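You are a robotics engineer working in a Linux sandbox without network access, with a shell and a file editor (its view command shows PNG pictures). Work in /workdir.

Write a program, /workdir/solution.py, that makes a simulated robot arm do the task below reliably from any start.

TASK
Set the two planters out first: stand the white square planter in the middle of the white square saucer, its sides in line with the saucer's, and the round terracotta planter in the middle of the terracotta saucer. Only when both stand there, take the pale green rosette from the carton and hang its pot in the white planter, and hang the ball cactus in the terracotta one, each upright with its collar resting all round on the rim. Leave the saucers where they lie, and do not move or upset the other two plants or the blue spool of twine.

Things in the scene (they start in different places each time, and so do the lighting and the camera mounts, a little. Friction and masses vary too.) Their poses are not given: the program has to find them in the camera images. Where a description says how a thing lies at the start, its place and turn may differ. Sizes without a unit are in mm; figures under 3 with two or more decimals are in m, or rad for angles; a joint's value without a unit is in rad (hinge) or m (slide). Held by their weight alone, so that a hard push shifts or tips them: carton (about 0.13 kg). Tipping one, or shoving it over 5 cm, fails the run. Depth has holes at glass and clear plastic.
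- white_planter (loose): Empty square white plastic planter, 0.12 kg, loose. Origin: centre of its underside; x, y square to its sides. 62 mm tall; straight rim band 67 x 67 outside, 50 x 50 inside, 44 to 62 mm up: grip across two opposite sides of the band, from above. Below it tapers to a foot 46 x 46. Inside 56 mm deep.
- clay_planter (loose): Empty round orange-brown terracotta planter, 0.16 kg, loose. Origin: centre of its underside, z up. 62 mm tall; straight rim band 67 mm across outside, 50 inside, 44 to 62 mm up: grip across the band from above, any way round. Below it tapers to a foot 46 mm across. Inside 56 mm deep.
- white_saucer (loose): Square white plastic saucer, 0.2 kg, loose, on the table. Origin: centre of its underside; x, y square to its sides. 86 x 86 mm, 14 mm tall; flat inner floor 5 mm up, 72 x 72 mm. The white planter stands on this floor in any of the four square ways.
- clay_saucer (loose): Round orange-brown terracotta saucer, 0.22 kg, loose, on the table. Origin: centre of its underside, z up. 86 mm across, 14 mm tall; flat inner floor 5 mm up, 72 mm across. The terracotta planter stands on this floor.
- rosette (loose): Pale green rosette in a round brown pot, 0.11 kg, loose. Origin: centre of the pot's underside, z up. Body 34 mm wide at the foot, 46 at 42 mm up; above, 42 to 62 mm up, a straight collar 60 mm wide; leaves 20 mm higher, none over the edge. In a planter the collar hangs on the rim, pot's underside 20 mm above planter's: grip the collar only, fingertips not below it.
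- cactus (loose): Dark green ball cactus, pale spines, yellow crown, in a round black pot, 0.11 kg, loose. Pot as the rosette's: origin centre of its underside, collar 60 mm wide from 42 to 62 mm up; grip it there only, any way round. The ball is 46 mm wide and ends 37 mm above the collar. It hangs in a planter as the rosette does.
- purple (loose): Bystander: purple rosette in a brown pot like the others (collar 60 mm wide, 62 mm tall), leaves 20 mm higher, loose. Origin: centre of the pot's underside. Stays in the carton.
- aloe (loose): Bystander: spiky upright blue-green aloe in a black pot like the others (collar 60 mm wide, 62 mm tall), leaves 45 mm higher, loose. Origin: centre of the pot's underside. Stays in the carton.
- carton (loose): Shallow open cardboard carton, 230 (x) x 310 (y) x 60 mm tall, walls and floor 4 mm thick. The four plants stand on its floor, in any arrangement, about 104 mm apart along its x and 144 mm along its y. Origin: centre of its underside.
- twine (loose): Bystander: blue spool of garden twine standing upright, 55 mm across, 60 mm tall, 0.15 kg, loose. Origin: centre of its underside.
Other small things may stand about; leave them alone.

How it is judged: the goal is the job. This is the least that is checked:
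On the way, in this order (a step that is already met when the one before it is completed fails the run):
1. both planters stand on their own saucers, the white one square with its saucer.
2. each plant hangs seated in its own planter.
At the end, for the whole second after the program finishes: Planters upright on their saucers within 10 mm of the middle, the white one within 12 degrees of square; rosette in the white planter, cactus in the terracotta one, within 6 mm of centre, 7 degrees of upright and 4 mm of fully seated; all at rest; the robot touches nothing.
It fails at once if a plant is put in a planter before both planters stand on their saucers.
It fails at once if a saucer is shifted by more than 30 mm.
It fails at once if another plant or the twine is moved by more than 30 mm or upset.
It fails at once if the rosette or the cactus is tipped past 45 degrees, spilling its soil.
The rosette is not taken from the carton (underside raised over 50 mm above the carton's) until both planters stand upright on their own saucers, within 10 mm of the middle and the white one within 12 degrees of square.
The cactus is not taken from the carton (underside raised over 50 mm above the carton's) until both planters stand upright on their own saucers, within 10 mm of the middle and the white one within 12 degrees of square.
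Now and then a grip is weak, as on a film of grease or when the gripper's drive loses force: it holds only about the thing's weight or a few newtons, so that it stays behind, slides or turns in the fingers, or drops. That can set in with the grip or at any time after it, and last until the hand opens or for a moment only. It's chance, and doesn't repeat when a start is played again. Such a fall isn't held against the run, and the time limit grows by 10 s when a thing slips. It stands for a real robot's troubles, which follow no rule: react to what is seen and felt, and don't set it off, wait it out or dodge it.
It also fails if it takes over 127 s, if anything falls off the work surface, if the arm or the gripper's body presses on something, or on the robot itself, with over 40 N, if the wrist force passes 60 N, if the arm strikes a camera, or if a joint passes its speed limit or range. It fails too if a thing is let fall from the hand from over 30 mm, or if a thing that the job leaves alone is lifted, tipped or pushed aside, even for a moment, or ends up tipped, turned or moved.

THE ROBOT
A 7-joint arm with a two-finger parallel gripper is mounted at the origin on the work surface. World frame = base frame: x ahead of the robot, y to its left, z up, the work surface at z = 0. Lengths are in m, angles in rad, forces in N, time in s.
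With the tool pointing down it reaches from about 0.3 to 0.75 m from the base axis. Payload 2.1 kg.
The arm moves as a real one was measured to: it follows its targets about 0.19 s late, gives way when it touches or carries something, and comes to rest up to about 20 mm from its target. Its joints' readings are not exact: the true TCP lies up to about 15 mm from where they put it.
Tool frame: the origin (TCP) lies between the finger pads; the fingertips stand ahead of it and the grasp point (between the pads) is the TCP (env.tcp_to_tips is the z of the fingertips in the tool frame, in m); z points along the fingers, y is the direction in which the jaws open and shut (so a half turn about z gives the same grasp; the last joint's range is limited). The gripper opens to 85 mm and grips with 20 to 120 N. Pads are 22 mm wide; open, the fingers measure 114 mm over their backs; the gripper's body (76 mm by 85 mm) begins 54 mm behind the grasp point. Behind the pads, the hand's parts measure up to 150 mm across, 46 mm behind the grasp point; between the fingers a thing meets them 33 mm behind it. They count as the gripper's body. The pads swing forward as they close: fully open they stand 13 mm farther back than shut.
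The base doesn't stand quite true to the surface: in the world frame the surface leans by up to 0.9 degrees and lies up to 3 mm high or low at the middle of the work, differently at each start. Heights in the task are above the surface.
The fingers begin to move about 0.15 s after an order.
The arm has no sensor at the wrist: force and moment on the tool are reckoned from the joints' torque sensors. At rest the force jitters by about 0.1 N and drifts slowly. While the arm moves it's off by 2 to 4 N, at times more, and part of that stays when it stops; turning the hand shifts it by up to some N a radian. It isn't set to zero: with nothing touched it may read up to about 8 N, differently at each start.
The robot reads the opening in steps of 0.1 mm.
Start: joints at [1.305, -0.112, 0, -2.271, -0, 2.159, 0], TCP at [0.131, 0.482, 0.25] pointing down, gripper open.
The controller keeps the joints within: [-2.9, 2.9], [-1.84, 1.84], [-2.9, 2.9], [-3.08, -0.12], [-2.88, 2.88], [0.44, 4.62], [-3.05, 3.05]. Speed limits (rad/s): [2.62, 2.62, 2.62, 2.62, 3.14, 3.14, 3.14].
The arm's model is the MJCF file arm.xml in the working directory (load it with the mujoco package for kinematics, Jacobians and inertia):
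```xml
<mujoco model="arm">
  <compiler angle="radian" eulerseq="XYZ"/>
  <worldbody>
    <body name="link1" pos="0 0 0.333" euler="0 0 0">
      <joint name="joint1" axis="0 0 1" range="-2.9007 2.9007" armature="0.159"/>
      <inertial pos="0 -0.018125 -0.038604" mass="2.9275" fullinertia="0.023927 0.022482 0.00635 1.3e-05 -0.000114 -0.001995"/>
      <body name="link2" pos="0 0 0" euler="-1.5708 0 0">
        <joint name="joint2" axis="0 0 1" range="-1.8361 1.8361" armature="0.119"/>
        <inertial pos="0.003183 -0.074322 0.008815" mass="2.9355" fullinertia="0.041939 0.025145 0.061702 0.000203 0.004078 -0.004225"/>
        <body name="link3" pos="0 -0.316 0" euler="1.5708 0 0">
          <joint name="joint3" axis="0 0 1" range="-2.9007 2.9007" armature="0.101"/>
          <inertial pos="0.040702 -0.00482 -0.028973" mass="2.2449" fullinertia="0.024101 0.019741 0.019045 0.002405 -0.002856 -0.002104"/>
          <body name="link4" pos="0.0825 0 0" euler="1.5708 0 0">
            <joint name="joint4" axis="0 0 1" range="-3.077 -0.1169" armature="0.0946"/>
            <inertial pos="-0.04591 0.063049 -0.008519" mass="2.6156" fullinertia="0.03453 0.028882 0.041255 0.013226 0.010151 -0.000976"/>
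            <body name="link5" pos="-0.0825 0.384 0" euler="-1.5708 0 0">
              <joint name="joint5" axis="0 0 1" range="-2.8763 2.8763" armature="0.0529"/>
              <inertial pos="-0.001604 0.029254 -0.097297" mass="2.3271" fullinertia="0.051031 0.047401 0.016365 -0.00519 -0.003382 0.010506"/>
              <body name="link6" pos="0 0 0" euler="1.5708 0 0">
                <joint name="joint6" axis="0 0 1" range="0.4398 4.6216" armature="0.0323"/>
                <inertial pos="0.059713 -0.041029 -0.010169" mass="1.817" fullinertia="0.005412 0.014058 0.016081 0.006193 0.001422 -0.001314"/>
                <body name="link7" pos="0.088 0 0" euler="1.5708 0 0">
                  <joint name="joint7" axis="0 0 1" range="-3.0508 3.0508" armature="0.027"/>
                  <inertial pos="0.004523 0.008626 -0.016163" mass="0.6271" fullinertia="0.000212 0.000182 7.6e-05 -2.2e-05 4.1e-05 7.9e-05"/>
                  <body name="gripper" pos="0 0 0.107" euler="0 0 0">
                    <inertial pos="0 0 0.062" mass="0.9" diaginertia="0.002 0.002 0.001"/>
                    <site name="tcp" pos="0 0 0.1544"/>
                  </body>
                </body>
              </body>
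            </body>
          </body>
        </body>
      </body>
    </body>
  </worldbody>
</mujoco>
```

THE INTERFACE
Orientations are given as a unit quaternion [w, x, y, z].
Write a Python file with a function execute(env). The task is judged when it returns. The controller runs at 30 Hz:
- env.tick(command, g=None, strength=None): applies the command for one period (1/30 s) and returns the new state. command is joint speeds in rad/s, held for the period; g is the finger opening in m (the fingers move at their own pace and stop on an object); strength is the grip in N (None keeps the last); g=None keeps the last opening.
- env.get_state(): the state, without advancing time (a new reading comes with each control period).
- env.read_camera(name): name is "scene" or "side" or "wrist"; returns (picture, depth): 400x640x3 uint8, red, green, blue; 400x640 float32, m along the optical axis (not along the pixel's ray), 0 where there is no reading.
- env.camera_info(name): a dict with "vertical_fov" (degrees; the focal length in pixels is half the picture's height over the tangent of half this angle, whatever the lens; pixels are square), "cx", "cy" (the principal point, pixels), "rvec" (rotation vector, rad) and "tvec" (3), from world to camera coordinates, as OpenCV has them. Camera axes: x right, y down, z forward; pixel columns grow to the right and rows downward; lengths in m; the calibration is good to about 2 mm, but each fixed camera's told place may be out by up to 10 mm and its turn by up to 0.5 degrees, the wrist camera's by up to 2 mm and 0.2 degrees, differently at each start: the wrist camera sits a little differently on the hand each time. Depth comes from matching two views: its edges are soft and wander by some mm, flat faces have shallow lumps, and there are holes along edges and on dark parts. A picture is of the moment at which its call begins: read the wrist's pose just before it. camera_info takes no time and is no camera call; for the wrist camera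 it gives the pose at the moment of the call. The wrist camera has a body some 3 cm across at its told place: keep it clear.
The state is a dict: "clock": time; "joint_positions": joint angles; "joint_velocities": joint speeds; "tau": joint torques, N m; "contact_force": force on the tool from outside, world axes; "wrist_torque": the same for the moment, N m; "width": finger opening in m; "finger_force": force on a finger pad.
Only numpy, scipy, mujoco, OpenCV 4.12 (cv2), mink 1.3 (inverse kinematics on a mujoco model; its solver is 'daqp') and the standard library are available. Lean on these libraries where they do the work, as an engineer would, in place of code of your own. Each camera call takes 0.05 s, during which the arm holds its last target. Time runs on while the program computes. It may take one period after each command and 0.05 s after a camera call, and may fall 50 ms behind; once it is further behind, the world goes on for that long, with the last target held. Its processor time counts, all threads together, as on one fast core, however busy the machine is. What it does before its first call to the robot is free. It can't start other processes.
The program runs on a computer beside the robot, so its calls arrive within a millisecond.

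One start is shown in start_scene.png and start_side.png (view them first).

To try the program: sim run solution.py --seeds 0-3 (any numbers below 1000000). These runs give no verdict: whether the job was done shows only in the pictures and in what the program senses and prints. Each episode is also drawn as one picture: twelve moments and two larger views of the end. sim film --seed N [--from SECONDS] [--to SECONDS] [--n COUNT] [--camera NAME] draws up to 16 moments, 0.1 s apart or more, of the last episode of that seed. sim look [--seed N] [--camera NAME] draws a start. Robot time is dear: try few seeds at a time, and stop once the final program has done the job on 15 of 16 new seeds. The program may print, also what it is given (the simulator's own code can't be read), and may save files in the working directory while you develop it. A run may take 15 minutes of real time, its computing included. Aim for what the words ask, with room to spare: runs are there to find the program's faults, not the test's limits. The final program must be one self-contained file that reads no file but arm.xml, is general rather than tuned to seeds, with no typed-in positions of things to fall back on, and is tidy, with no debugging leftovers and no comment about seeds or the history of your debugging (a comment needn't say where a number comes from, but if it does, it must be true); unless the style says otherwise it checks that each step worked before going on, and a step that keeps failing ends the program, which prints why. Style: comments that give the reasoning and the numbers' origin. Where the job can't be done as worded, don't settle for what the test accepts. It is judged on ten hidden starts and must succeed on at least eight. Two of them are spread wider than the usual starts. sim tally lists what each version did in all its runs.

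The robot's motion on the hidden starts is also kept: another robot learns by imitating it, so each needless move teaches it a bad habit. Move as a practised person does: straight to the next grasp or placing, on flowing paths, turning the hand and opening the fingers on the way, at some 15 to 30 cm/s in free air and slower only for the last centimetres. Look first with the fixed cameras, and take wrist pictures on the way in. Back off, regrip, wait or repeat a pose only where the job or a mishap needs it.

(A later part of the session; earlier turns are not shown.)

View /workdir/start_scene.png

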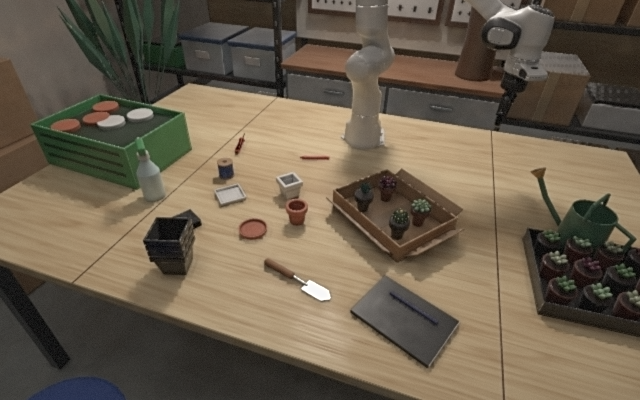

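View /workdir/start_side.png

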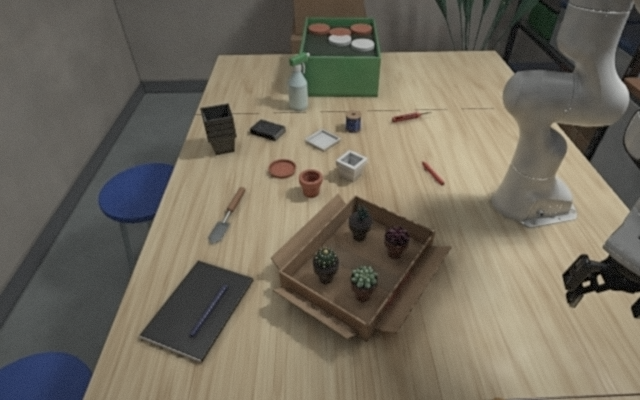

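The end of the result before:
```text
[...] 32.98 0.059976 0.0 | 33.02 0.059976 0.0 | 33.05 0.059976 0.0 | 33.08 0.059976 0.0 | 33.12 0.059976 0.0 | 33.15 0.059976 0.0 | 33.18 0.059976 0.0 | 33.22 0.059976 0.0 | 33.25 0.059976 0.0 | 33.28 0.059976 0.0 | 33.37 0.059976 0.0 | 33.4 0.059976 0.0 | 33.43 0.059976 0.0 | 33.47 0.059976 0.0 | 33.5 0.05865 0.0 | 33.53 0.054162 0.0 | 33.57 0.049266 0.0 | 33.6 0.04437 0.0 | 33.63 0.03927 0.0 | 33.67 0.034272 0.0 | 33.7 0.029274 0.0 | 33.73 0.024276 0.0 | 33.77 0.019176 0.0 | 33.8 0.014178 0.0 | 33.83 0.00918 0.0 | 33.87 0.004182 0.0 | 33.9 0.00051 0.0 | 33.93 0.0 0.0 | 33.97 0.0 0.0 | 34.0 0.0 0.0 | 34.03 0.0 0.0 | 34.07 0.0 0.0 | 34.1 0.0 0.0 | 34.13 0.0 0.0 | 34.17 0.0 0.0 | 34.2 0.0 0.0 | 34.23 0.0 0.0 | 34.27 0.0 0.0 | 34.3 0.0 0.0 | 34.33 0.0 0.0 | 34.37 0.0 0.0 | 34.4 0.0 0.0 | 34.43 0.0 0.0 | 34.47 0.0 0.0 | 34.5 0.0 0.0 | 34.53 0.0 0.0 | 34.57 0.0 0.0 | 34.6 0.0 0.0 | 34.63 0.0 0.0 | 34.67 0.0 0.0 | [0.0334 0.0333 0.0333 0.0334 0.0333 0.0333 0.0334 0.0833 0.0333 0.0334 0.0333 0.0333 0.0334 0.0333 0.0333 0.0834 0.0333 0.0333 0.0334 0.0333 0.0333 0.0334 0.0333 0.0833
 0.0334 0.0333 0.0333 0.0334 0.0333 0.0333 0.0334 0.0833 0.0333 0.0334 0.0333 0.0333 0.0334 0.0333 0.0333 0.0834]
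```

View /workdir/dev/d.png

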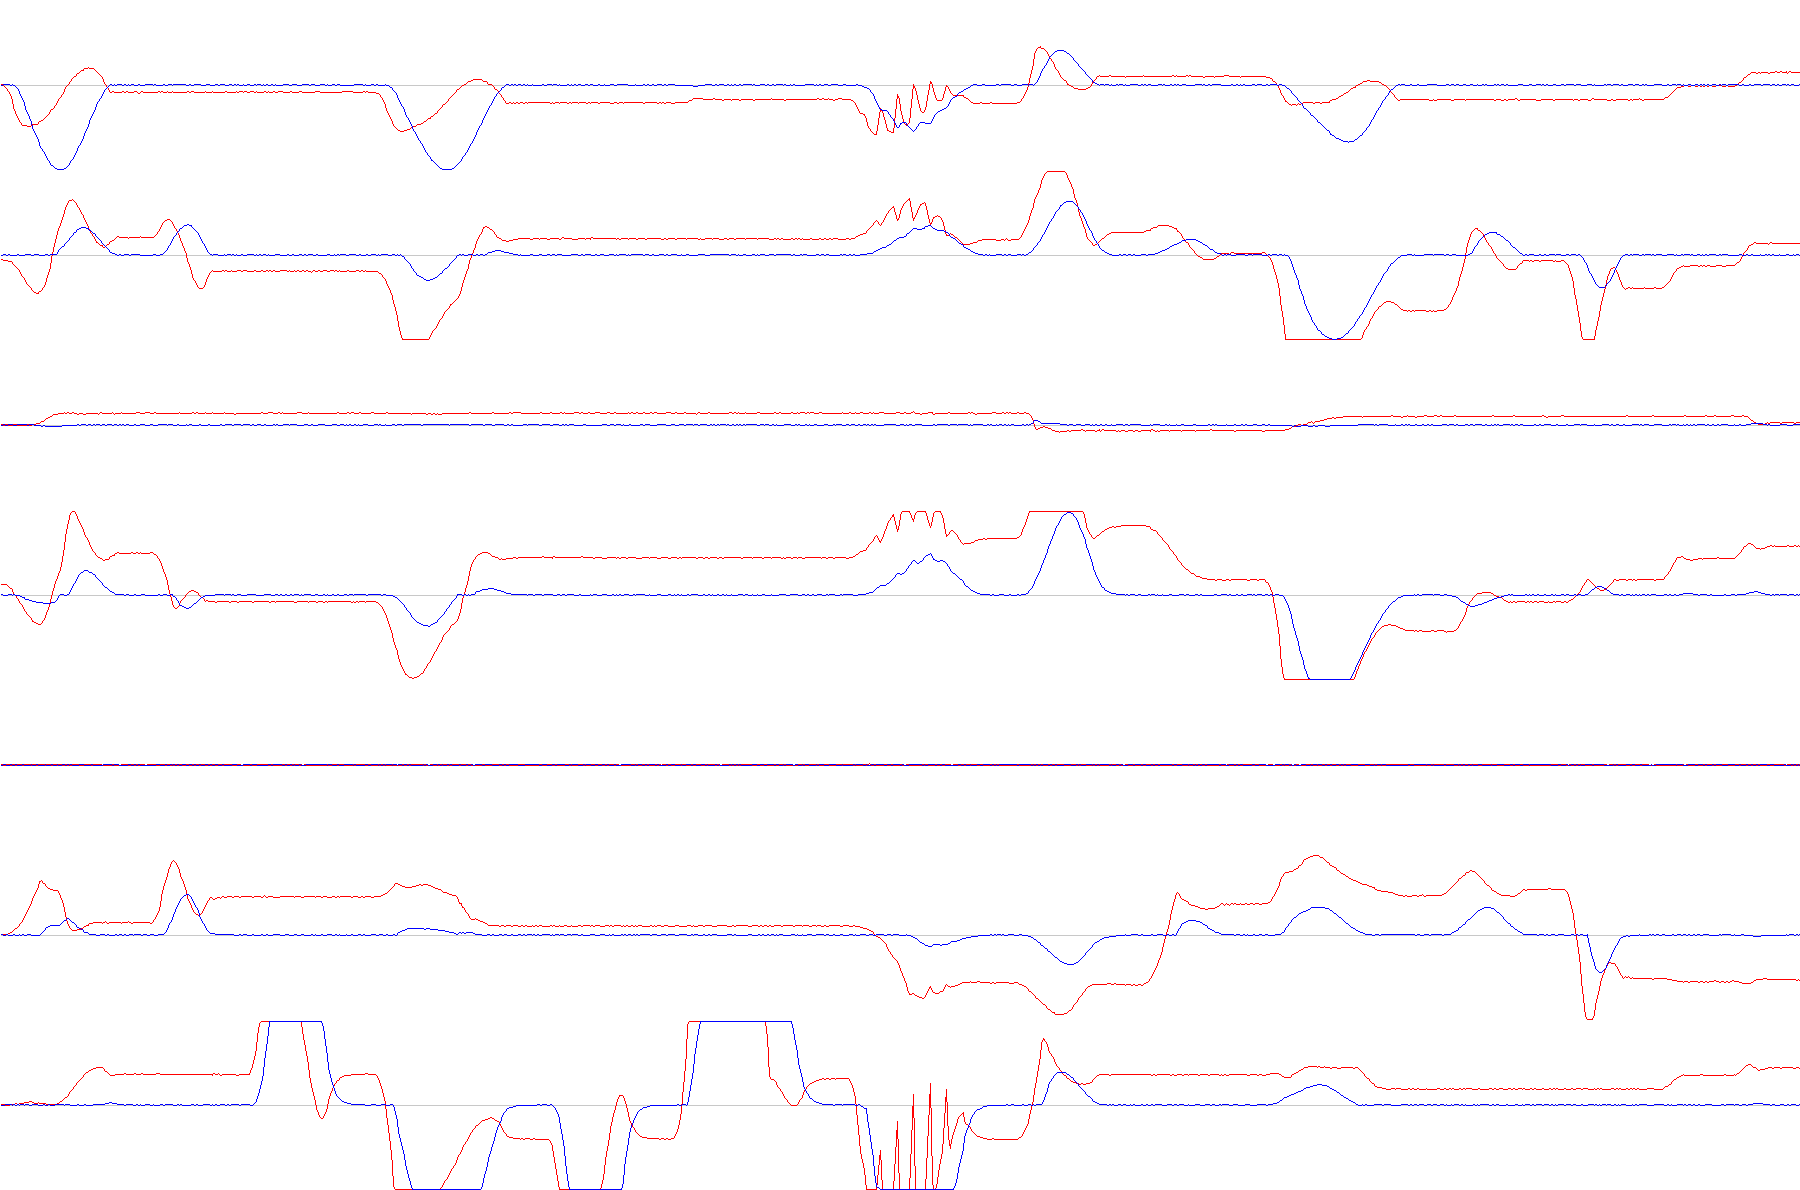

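```bash
cd /workdir; cat > dev/fit.py <<'E'
import pickle,numpy as np,mujoco
from scipy.optimize import least_squares
np.set_printoptions(precision=3,suppress=True,linewidth=170)
log,pics=pickle.load(open('dev/ident.pkl','rb'))
t=np.array([l[2]['clock'] for l in log]);qt=np.array([l[1] for l in log]);q=np.array([l[2]['joint_positions'] for l in log]);v=np.array([l[2]['joint_velocities'] for l in log])
a=np.gradient(v,t,axis=0)
m=mujoco.MjModel.from_xml_path('arm.xml');m.opt.gravity[:]=0;d=mujoco.MjData(m)
Js=[];T=[]
for k in range(len(t)):
    d.qpos[:]=q[k];d.qvel[:]=v[k];d.qacc[:]=a[k];mujoco.mj_inverse(m,d);T.append(d.qfrc_inverse.copy())
    J=np.zeros((6,7));mujoco.mj_jacBody(m,d,J[:3],J[3:],m.body('gripper').id);Js.append(J)
Js=np.array(Js);T=np.array(T)
Gp=np.einsum('nki,nkj->nij',Js[:,:3],Js[:,:3]);Gr=np.einsum('nki,nkj->nij',Js[:,3:],Js[:,3:])
tt=np.c_[t-1/30,t].ravel();qq=np.stack([np.r_[qt[:1],qt[:-1]],qt],1).reshape(-1,7);tt=np.maximum.accumulate(tt)
mv=abs(v)>.012
p0=np.r_[40,30,50,25,35,25,10, 400,15, 4,6,5,5,3,2,1, 37,2, [.6]*7,.03,[0]*7]
def res(p,pr=True):
    e=np.stack([np.interp(t-p[25],tt,qq[:,j]) for j in range(7)],1)-q
    tau=p[:7]*e+np.einsum('nij,nj->ni',p[7]*Gp+p[8]*Gr,e)-p[9:16]*v-np.einsum('nij,nj->ni',p[16]*Gp+p[17]*Gr,v)-T+p[26:]
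    r=np.where(mv,tau-p[18:25]*np.sign(v),np.sign(tau)*np.maximum(abs(tau)-p[18:25],0))
    return np.r_[r.ravel(),(p-p0)/(abs(p0)+.3)*.5] if pr else (r,tau)
s=least_squares(res,p0,x_scale=abs(p0)+.01,loss='soft_l1',f_scale=.1);p=s.x
print(p[:7],p[7:9],p[9:16],p[16:18],p[18:25],p[25],p[26:],sep='\n');r,tau=res(p,False);print([r[mv[:,j],j].std().round(3) for j in (0,1,3,5,6)],abs(tau).max(0))
E
python dev/fit.py
```

```text
[47.34  22.652 62.991 11.425 35.    12.029 -3.33 ]
[193.408   6.845]
[ 8.189  5.996 -1.521  3.452  3.     1.47  -0.522]
[21.298  1.146]
[0.733 0.679 0.784 0.439 0.6   0.292 0.05 ]
0.021941823504276828
[ 0.025  1.005  0.204 -0.746 -0.    -0.207 -0.005]
[np.float64(0.167), np.float64(0.189), np.float64(0.105), np.float64(0.03), np.float64(0.053)] [1.222 1.626 0.902 0.78  0.527 0.435 0.298]
```

```bash
cd /workdir; cat > dev/plant.py <<'E'
import numpy as np,mujoco
class Plant:
    """my own surrogate of the arm, fitted to logged motion"""
    def __init__(s,p,q):
        s.m=m=mujoco.MjModel.from_xml_path('/workdir/arm.xml');m.opt.gravity[:]=0;m.opt.timestep=1/300;m.opt.integrator=3
        m.dof_frictionloss[:]=abs(p[18:25]);m.dof_damping[:]=abs(p[9:16]);m.dof_solimp[:,:2]=.999;m.dof_solref[:,0]=.007
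        s.d=mujoco.MjData(m);s.d.qpos[:]=q;s.p=p;s.J=np.zeros((6,7));s.b=m.body('gripper').id;s.load=0
        mujoco.mj_forward(m,s.d)
        s.kx=np.repeat(p[7:9],3);s.dx=np.repeat(p[16:18],3)
    def step(s,qt):
        m,d,p,J=s.m,s.d,s.p,s.J
        mujoco.mj_jacBody(m,d,J[:3],J[3:],s.b);e=qt-d.qpos
        d.qfrc_applied[:]=p[:7]*e+J.T@(s.kx*(J@e)-s.dx*(J@d.qvel))-J[2]*(p[26]+s.load)+d.qfrc_bias*0
        mujoco.mj_step(m,d)
E
cat > dev/fit2.py <<'E'
import pickle,numpy as np,sys
sys.path.insert(0,'dev');from plant import Plant
from scipy.optimize import least_squares
from multiprocessing import Pool
np.set_printoptions(precision=3,suppress=True,linewidth=170)
log,pics=pickle.load(open('dev/ident.pkl','rb'))
t=np.array([l[2]['clock'] for l in log]);qt=np.array([l[1] for l in log]);q=np.array([l[2]['joint_positions'] for l in log])
tt=np.c_[t-1/30,t].ravel();qq=np.stack([np.r_[qt[:1],qt[:-1]],qt],1).reshape(-1,7);tt=np.maximum.accumulate(tt)
p0=np.r_[40,30,50,25,35,25,10, 400,15, 4,6,5,5,3,2,1, 37,2, 1,1.2,1,1,.6,.6,.4,.03,2]
ts=np.arange(0,t[-1]+.01,1/300)
def res(x):
    p=p0*np.exp(x);P=Plant(p,q[0]);Q=np.stack([np.interp(ts-p[25],tt,qq[:,j]) for j in range(7)],1);o=[]
    for u in Q:o.append(P.d.qpos.copy());P.step(u)
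    o=np.array(o);r=np.stack([np.interp(t,ts,o[:,j]) for j in range(7)],1)-q
    return np.r_[r.ravel()*1e3,x*15]
pool=Pool(4)
def jac(x):
    R=pool.map(res,[x]+[x+.02*e for e in np.eye(len(x))]);return (np.array(R[1:])-R[0]).T/.02
print(res(0*p0)[:-27].reshape(-1,7).std(0))
s=least_squares(res,0*p0,jac,max_nfev=12);p=p0*np.exp(s.x)
print(p[:7],p[7:9],p[9:16],p[16:18],p[18:25],p[25],p[26:],sep='\n');print(s.fun[:-27].reshape(-1,7).std(0));np.save('dev/p.npy',p)
E
time python dev/fit2.py
```

```text
[ 6.47   7.057  3.046  8.656  0.033  3.522 31.653]
[25.883 30.772 35.807 18.141 35.005 35.057 16.934]
[453.667   8.115]
[3.313 7.828 5.45  5.004 3.    4.122 2.097]
[43.982  1.375]
[0.712 0.987 0.607 0.792 0.6   0.736 0.341]
0.0660160110832404
[3.625]
[1.145 0.747 0.566 0.632 0.026 0.827 5.805]

real	0m29.840s
user	1m35.806s
sys	0m0.296s
```

```bash
cd /workdir; cat > dev/v5.py <<'E'
import pickle,cv2,numpy as np
from scipy.spatial.transform import Rotation as Ro
def cloud(i,de):
    f=200/np.tan(np.radians(i['vertical_fov'])/2);v,u=np.mgrid[:400,:640]
    P=np.stack([(u-i['cx'])/f*de,(v-i['cy'])/f*de,de],-1)
    return (P-i['tvec'])@Ro.from_rotvec(i['rvec']).as_matrix()
rows=[]
for k in (0,1,3,4,6,7):
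    d=pickle.load(open(f'dev/s{k}.pkl','rb'));row=[]
    for n in('scene',):
        i,fr=d[n];im,de=fr[0];P=cloud(i,de);ok=(de>0)&(P[...,0]>.2)&(P[...,0]<.85)&(abs(P[...,1])<.6)&(abs(P[...,2])<.02)
        L=np.log(im.astype(np.float32)+4);ref=np.median(L[ok],0);print(k,np.exp(ref));L-=ref
        a=L[...,0]-L[...,1];b=L[...,2]-L[...,1]
        sl=np.s_[125:265,190:520]
        cm=lambda x:cv2.applyColorMap(np.clip(128+x*200,0,255).astype(np.uint8),cv2.COLORMAP_TURBO)[sl]
        row+=[im[sl][...,::-1],cm(a),cm(b)]
    rows.append(np.hstack(row))
bar=cv2.applyColorMap(np.tile(np.linspace(0,255,990).astype(np.uint8),(14,1)),cv2.COLORMAP_TURBO)
cv2.imwrite('dev/d.png',cv2.resize(np.vstack(rows+[bar]),None,fx=2,fy=2,interpolation=cv2.INTER_NEAREST))
log,pics=pickle.load(open('dev/ident.pkl','rb'))
out=[]
for k in (1,2,12,14,15,17):
    s,i,(im,de)=pics[k];P=cloud(i,de);ok=de>0;p=P[ok];A=np.c_[p[:,:2],np.ones(len(p))];sel=abs(p[:,2])<.025
    for th in(.01,.005,.003,.002):
        co=np.linalg.lstsq(A[sel],p[sel,2],rcond=None)[0];h=p[:,2]-A@co;sel=abs(h)<th
    H=np.zeros((400,640));H[ok]=h
    H=cv2.applyColorMap(np.clip(H*(1e4 if k==12 else 2500)+20,0,255).astype(np.uint8),cv2.COLORMAP_TURBO);H[~ok]=0
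    e=cv2.Canny(im,60,120);H[e>0]=255;out.append(H)
cv2.imwrite('dev/e.png',np.vstack([np.hstack(out[:3]),np.hstack(out[3:])]))
E
python dev/v5.py
```

View /workdir/dev/d.png

View /workdir/dev/e.png

```text
0 [170.00002 147.00003 117.00002]
1 [157.99998 138.      108.00001]
3 [165.00002 138.      106.99999]
4 [153.99998  132.00002  104.000015]
6 [148.00002  121.99998   98.000015]
7 [162.99997  132.00002  104.999985]
```

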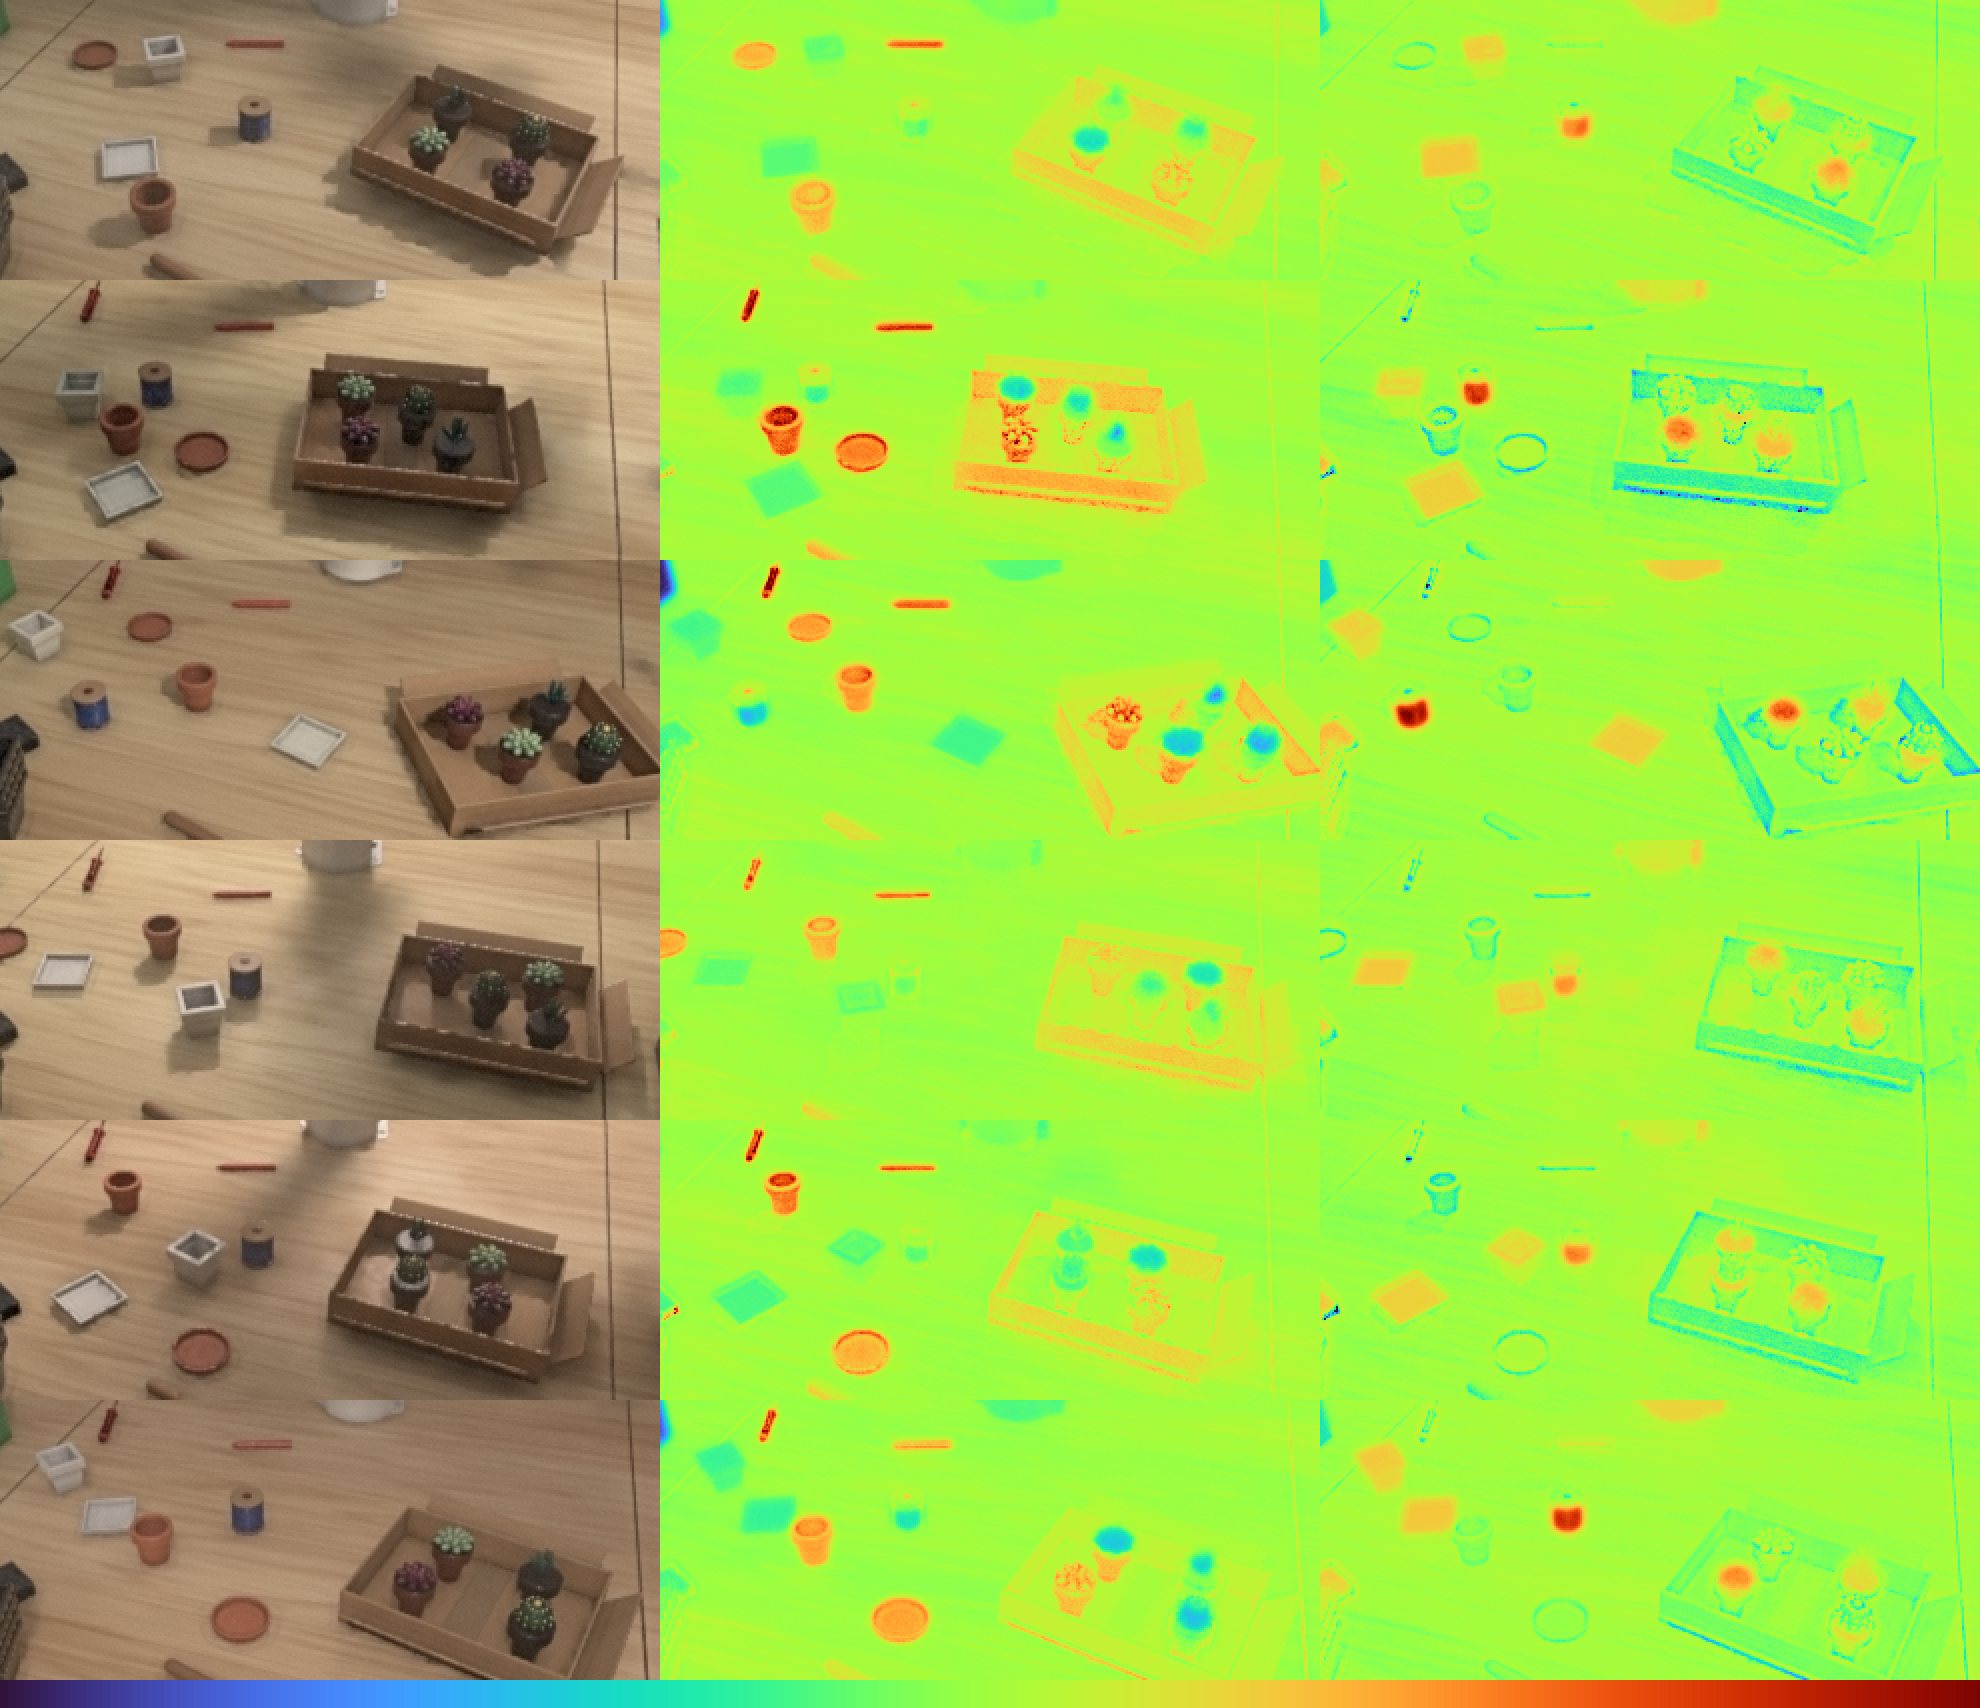

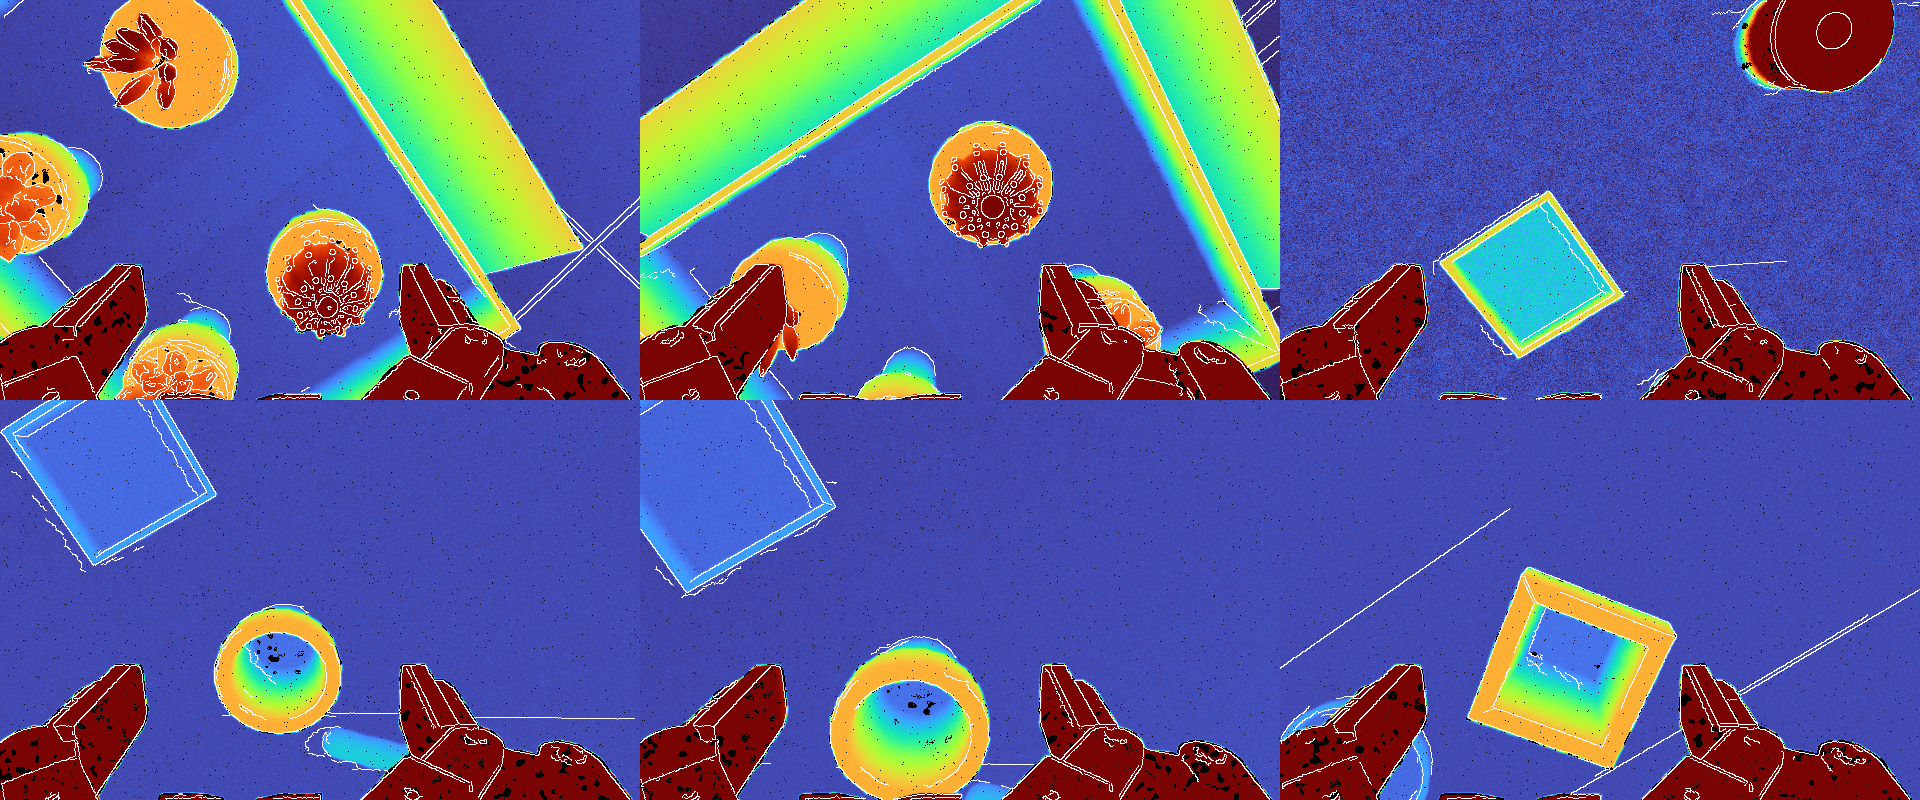

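```bash
cd /workdir; cat > dev/feat.py <<'E'
import pickle,cv2,numpy as np
from scipy.spatial.transform import Rotation as Ro
np.set_printoptions(precision=3,suppress=True,linewidth=170)
def cloud(i,de):
    f=200/np.tan(np.radians(i['vertical_fov'])/2);v,u=np.mgrid[:400,:640]
    P=np.stack([(u-i['cx'])/f*de,(v-i['cy'])/f*de,de],-1)
    return (P-i['tvec'])@Ro.from_rotvec(i['rvec']).as_matrix()
for k in range(8):
    d=pickle.load(open(f'dev/s{k}.pkl','rb'));PP=[];CC=[]
    for n in('scene','side'):
        i,fr=d[n];im,de=fr[0];P=cloud(i,de);ok=(de>0)&(P[...,0]>.2)&(P[...,0]<.9)&(abs(P[...,1])<.75)
        p=P[ok];c=np.log(im[ok]+4.);A=np.c_[p[:,:2],np.ones(len(p))];s=abs(p[:,2])<.03
        for t in(.01,.006,.004):
            co=np.linalg.lstsq(A[s],p[s,2],rcond=None)[0];h=p[:,2]-A@co;s=abs(h)<t
        p[:,2]=h;c-=np.median(c[s],0);PP.append(p);CC.append(c)
    p=np.vstack(PP);c=np.vstack(CC);s=(p[:,2]>.072)&(p[:,2]<.13)
    G=np.zeros((234,501),np.float32);np.add.at(G,(((p[s,0]-.2)/.003).astype(int),((p[s,1]+.75)/.003).astype(int)),1)
    G=cv2.GaussianBlur(G,(0,0),5);pk=np.argwhere((G==cv2.dilate(G,np.ones((31,31))))&(G>.05))
    print(k)
    for r in pk:
        xy=r*.003+[.2,-.75];dd=np.linalg.norm(p[:,:2]-xy,axis=1);nr=s&(dd<.04)
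        if p[dd<.05,2].max()>.135: continue
        cc=c[nr];print('  ',xy,'r%.2f'%np.hypot(*xy),nr.sum(),'abL',np.array([(cc[:,0]-cc[:,1]).mean(),(cc[:,2]-cc[:,1]).mean(),cc[:,1].mean(),np.percentile(cc[:,1],80)]),np.percentile(p[nr,2],[50,90]))
E
python dev/feat.py
cat > dev/tune.py <<'E'
import sys;sys.path.insert(0,'dev')
import numpy as np,mujoco,mink,pickle
from plant import Plant
from scipy.spatial.transform import Rotation as Ro
from scipy.optimize import differential_evolution
m=mujoco.MjModel.from_xml_path('arm.xml');cfg=mink.Configuration(m);d=mujoco.MjData(m)
ft=mink.FrameTask('tcp','site',1,1);pt=mink.PostureTask(m,[0,0,.05,0,0,0,0]);pt.set_target(np.zeros(7))
def ramp(t,a): return 0 if t<=0 else (t/2-a/2/np.pi*np.sin(np.pi*t/a) if t<a else t-a/2)
def prof(t,T,a,b): t=min(t,T);return (ramp(t,a)-ramp(t-T+b,b))/(T-a/2-b/2)
q0=np.array([1.305,-0.112,0,-2.271,0,2.159,0]);cfg.update(q0);x0=np.r_[cfg.get_transform_frame_to_world('tcp','site').translation(),1.305]
subs=[];t=0;cur=x0.copy();chk=[];rng=np.random.default_rng(0)
for g in([.4,-.25,.065,-.3],[.65,-.1,.07,.3],[.35,-.05,.065,0],[.55,-.35,.07,-.5],[.45,.3,.07,.6],[.66,-.1,.09,0]):
    g=np.array(g);zc=max(cur[2],.16);subs.append((t,.9,.45,.45,np.array([0,0,zc-cur[2],0])));t+=.4
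    T=np.linalg.norm((g-cur)[:2])/.26+.6;dl=g-cur;dl[2]=0;subs.append((t,T,.6,.6,dl));t+=T
    subs.append((t-.6,.9,.5,.35,np.array([0,0,g[2]+.04-zc,0])));subs.append((t-.05,1.05,.35,.35,np.array([0,0,-.04,0])))
    for tt,sg in((-.3,.005),(0,.0015),(.3,.001)):
        c=np.r_[rng.normal(0,sg,2),0,0];g=g+c;subs.append((t+tt,.5,.25,.25,c))
    chk.append((t+.4,t+1.0,t+1.5));t+=1.6;cur=g
N=int(t*30);X=[];Q=[];KK=[];DD=[];MM=[]
for k in range(N):
    x=x0+sum(prof((k+1)/30-s[0],*s[1:4])*s[4] for s in subs);R=Ro.from_euler('z',x[3])*Ro.from_euler('x',np.pi)
    ft.set_target(mink.SE3.from_rotation_and_translation(mink.SO3.from_matrix(R.as_matrix()),x[:3]))
    for _ in range(2): cfg.integrate_inplace(mink.solve_ik(cfg,[ft,pt],1/30,'daqp',damping=1e-6),1/30)
    X.append(x);Q.append(cfg.q.copy());d.qpos[:]=cfg.q;mujoco.mj_forward(m,d);J=np.zeros((6,7));mujoco.mj_jacBody(m,d,J[:3],J[3:],m.body('gripper').id)
    M=np.zeros((7,7));[mujoco.mj_mulM(m,d,M[i],np.eye(7)[i]) for i in range(7)]
    KK.append(np.linalg.inv(np.diag([26,31,36,18,35,35,17.])+J.T@np.diag([450]*3+[8]*3)@J));DD.append(np.diag([3.3,7.8,5.4,5,3,4.1,2.1])+J.T@np.diag([44]*3+[1.4]*3)@J);MM.append(M)
X=np.array(X);Q=np.array(Q);V=np.diff(Q,axis=0,prepend=[q0])*30;A=np.diff(V,axis=0,prepend=[0*q0])*30
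F=np.array([.71,.99,.61,.79,.6,.74,.34]);p0=np.load('dev/p.npy');ts=(np.arange(N)+1)/30
def run(z,p,show=False):
    dl,kp,ki,lam,eps,fr,al,km=z;P=Plant(p,q0);hist=[q0]*int(p[25]*300);cmd=q0.copy();I=np.zeros(7);ff=np.zeros(7);out=[];C=[]
    Qd=np.stack([np.interp(ts-1/30-dl,ts,Q[:,j]) for j in range(7)],1)
    for k in range(N):
        e=Qd[k]-P.d.qpos;I=np.clip(I+ki*e/30,-.02,.02);ff+=al*(fr*F*np.tanh((V[k]+lam*e)/eps)-ff)
        new=Q[k]+KK[k]@(DD[k]@V[k]+km*MM[k]@A[k]+ff)+kp*e+I
        for i in range(10):hist.append(cmd+(new-cmd)*(i+1)/10);P.step(hist.pop(0))
        C.append(new-cmd);cmd=new;out.append(P.d.site_xpos[0].copy())
    E=(np.array(out)-np.stack([np.interp(ts-dl,ts,X[:,j]) for j in range(3)],1))*1e3
    fin=np.concatenate([E[int(a*30):int(c*30)] for a,b,c in chk]);rough=np.sqrt((np.diff(np.array(C)*30,axis=0)**2).mean())
    if show:print(np.sqrt((E**2).mean(0)),abs(E).max(0),np.sqrt((fin**2).mean(0)),abs(fin).max(0),rough)
    return np.sqrt((fin**2).sum(1).mean())+.3*np.sqrt((E**2).sum(1).mean())+rough*15
ps=[p0]
for s,dd in((.75,1.25),(1.3,.8)):
    p=p0*np.exp(rng.normal(0,.1,27));p[18:25]*=s;p[25]=p0[25]*dd;p[26]+=1.5*(s>1);ps.append(p)
def cost(z):return np.mean([run(z,p) for p in ps])
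if __name__=='__main__':
    np.set_printoptions(precision=3,suppress=True)
    r=differential_evolution(cost,[(.04,.16),(0,2),(0,6),(0,10),(.005,.1),(.3,1.1),(.2,1),(0,1.2)],popsize=5,maxiter=14,workers=4,updating='deferred',polish=False,seed=1)
    print(r.x,r.fun);[run(r.x,p,1) for p in ps]
E
time OMP_NUM_THREADS=1 python dev/tune.py
```

```text
0
   [0.359 0.252] r0.44 243 abL [-0.233  0.093 -0.837 -0.659] [0.086 0.096]
   [0.395 0.381] r0.55 511 abL [-0.165 -0.038 -0.599 -0.362] [0.09  0.097]
   [0.461 0.237] r0.52 393 abL [-0.216  0.002 -0.108  0.08 ] [0.079 0.083]
   [0.494 0.363] r0.61 524 abL [ 0.218  0.279 -0.871 -0.646] [0.079 0.083]
   [0.635 0.723] r0.96 41 abL [-0.243  0.037 -0.147  0.053] [0.073 0.075]
   [0.644 0.654] r0.92 31 abL [-0.27  -0.032 -0.418 -0.213] [0.073 0.074]
1
   [0.428 0.12 ] r0.44 320 abL [-0.2    0.018 -0.338 -0.156] [0.079 0.083]
   [0.443 0.219] r0.49 405 abL [-0.136 -0.014 -0.922 -0.684] [0.089 0.099]
   [0.503 0.276] r0.57 218 abL [-0.216  0.113 -1.172 -0.983] [0.087 0.097]
   [0.527 0.147] r0.55 364 abL [ 0.242  0.294 -1.018 -0.719] [0.079 0.083]
   [0.563 0.648] r0.86 23 abL [-0.135  0.099 -0.155 -0.042] [0.073 0.074]
   [0.563 0.726] r0.92 35 abL [ 0.164  0.317 -1.013 -0.81 ] [0.073 0.074]
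   [0.65  0.723] r0.97 43 abL [-0.218  0.06  -0.272 -0.031] [0.073 0.074]
   [0.653 0.654] r0.92 31 abL [-0.275 -0.024 -0.541 -0.331] [0.073 0.074]
2
   [0.473 0.261] r0.54 211 abL [-0.247  0.116 -0.886 -0.713] [0.087 0.096]
   [0.491 0.405] r0.64 518 abL [-0.221  0.011 -0.124  0.007] [0.078 0.082]
   [0.545 0.336] r0.64 477 abL [-0.173 -0.033 -0.64  -0.432] [0.089 0.097]
   [0.557 0.645] r0.85 29 abL [-0.155  0.097  0.007  0.095] [0.073 0.074]
   [0.557 0.75 ] r0.93 14 abL [ 0.173  0.32  -0.901 -0.73 ] [0.073 0.075]
   [0.575 0.249] r0.63 392 abL [ 0.263  0.309 -0.988 -0.782] [0.079 0.082]
   [0.644 0.75 ] r0.99 22 abL [-0.244  0.041 -0.126  0.012] [0.073 0.074]
   [0.647 0.654] r0.92 35 abL [-0.283 -0.021 -0.361 -0.197] [0.073 0.074]
   [ 0.899 -0.255] r0.93 610 abL [-0.055  0.132 -1.186 -0.983] [0.103 0.126]
3
   [0.422 0.396] r0.58 262 abL [-0.307  0.124 -0.831 -0.643] [0.086 0.095]
   [0.485 0.279] r0.56 416 abL [ 0.262  0.308 -0.866 -0.643] [0.079 0.083]
   [0.5   0.471] r0.69 679 abL [-0.195 -0.043 -0.571 -0.341] [0.09  0.097]
   [0.536 0.363] r0.65 501 abL [-0.237  0.012 -0.025  0.119] [0.078 0.082]
   [0.56  0.723] r0.91 34 abL [ 0.177  0.337 -0.845 -0.621] [0.073 0.074]
   [0.563 0.648] r0.86 20 abL [-0.173  0.104  0.126  0.229] [0.073 0.075]
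   [0.644 0.648] r0.91 27 abL [-0.317 -0.017 -0.173 -0.03 ] [0.073 0.074]
   [0.647 0.741] r0.98 14 abL [-0.265  0.069  0.104  0.195] [0.073 0.074]
   [ 0.842 -0.336] r0.91 673 abL [-0.108  0.177 -1.283 -1.165] [0.111 0.127]
4
   [0.386 0.27 ] r0.47 380 abL [ 0.156  0.21  -0.856 -0.678] [0.079 0.082]
   [0.386 0.417] r0.57 550 abL [-0.202  0.01  -0.218 -0.008] [0.079 0.082]
   [0.449 0.345] r0.57 493 abL [-0.104 -0.011 -0.744 -0.524] [0.09  0.097]
   [0.485 0.426] r0.65 294 abL [-0.123  0.103 -0.954 -0.776] [0.084 0.097]
   [0.551 0.723] r0.91 23 abL [ 0.133  0.294 -1.091 -0.96 ] [0.073 0.074]
   [0.557 0.645] r0.85 38 abL [-0.141  0.087 -0.285 -0.131] [0.073 0.076]
   [0.641 0.729] r0.97 32 abL [-0.228  0.062 -0.246 -0.099] [0.073 0.074]
   [0.647 0.654] r0.92 13 abL [-0.266 -0.005 -0.529 -0.434] [0.073 0.074]
5
   [0.41 0.24] r0.48 433 abL [-0.183 -0.037 -0.624 -0.382] [0.089 0.097]
   [0.476 0.39 ] r0.62 560 abL [ 0.236  0.305 -0.89  -0.645] [0.079 0.083]
   [0.503 0.21 ] r0.55 201 abL [-0.238  0.091 -0.927 -0.62 ] [0.088 0.097]
   [0.545 0.324] r0.63 455 abL [-0.241 -0.001 -0.096  0.073] [0.078 0.082]
   [0.557 0.639] r0.85 41 abL [-0.166  0.072 -0.115  0.033] [0.073 0.074]
   [0.557 0.714] r0.91 28 abL [ 0.143  0.301 -0.938 -0.653] [0.073 0.075]
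   [0.641 0.72 ] r0.96 50 abL [-0.254  0.049 -0.139  0.033] [0.073 0.074]
   [0.644 0.642] r0.91 51 abL [-0.298 -0.036 -0.412 -0.21 ] [0.073 0.075]
6
   [0.416 0.216] r0.47 222 abL [-0.183  0.084 -0.765 -0.609] [0.087 0.097]
   [0.431 0.333] r0.54 466 abL [-0.225 -0.013 -0.094  0.106] [0.079 0.082]
   [0.506 0.231] r0.56 425 abL [-0.143 -0.03  -0.652 -0.431] [0.088 0.096]
   [0.521 0.345] r0.62 498 abL [ 0.19   0.247 -0.92  -0.664] [0.08  0.083]
   [0.56  0.636] r0.85 20 abL [-0.167  0.051 -0.37  -0.272] [0.073 0.075]
   [0.56  0.723] r0.91 42 abL [ 0.138  0.292 -0.911 -0.639] [0.073 0.075]
   [0.647 0.723] r0.97 50 abL [-0.267  0.023 -0.17  -0.015] [0.073 0.075]
   [0.653 0.645] r0.92 32 abL [-0.303 -0.04  -0.412 -0.264] [0.073 0.074]
7
   [0.476 0.252] r0.54 422 abL [-0.232 -0.004 -0.106  0.015] [0.079 0.083]
   [0.506 0.372] r0.63 290 abL [-0.201  0.083 -0.863 -0.579] [0.087 0.098]
   [0.554 0.729] r0.92 46 abL [ 0.15   0.296 -0.908 -0.822] [0.073 0.074]
   [0.56  0.648] r0.86 18 abL [-0.188  0.067 -0.014  0.073] [0.073 0.074]
   [0.572 0.213] r0.61 415 abL [ 0.184  0.256 -0.856 -0.663] [0.079 0.083]
   [0.608 0.372] r0.71 571 abL [-0.202 -0.056 -0.619 -0.394] [0.09  0.098]
   [0.644 0.654] r0.92 46 abL [-0.356 -0.073 -0.294 -0.201] [0.073 0.075]
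   [0.644 0.732] r0.97 35 abL [-0.293  0.028 -0.059  0.022] [0.073 0.075]
   [ 0.83 -0.33] r0.89 685 abL [-0.078  0.086 -1.137 -1.033] [0.109 0.126]
[0.083 1.164 0.568 5.643 0.013 0.539 0.321 0.871] 2.114099372643746
[0.927 1.044 1.273] [3.258 3.525 3.583] [0.348 0.702 0.603] [1.275 1.396 2.001] 0.03201169026335649
[0.896 0.852 1.577] [3.392 2.965 4.684] [0.472 0.498 0.688] [1.279 1.717 2.722] 0.03194252530562054
[1.398 1.031 1.44 ] [5.314 4.7   4.809] [0.485 0.604 0.789] [1.012 1.155 1.43 ] 0.03148096951166563

real	4m9.458s
user	14m24.495s
sys	0m0.667s
```

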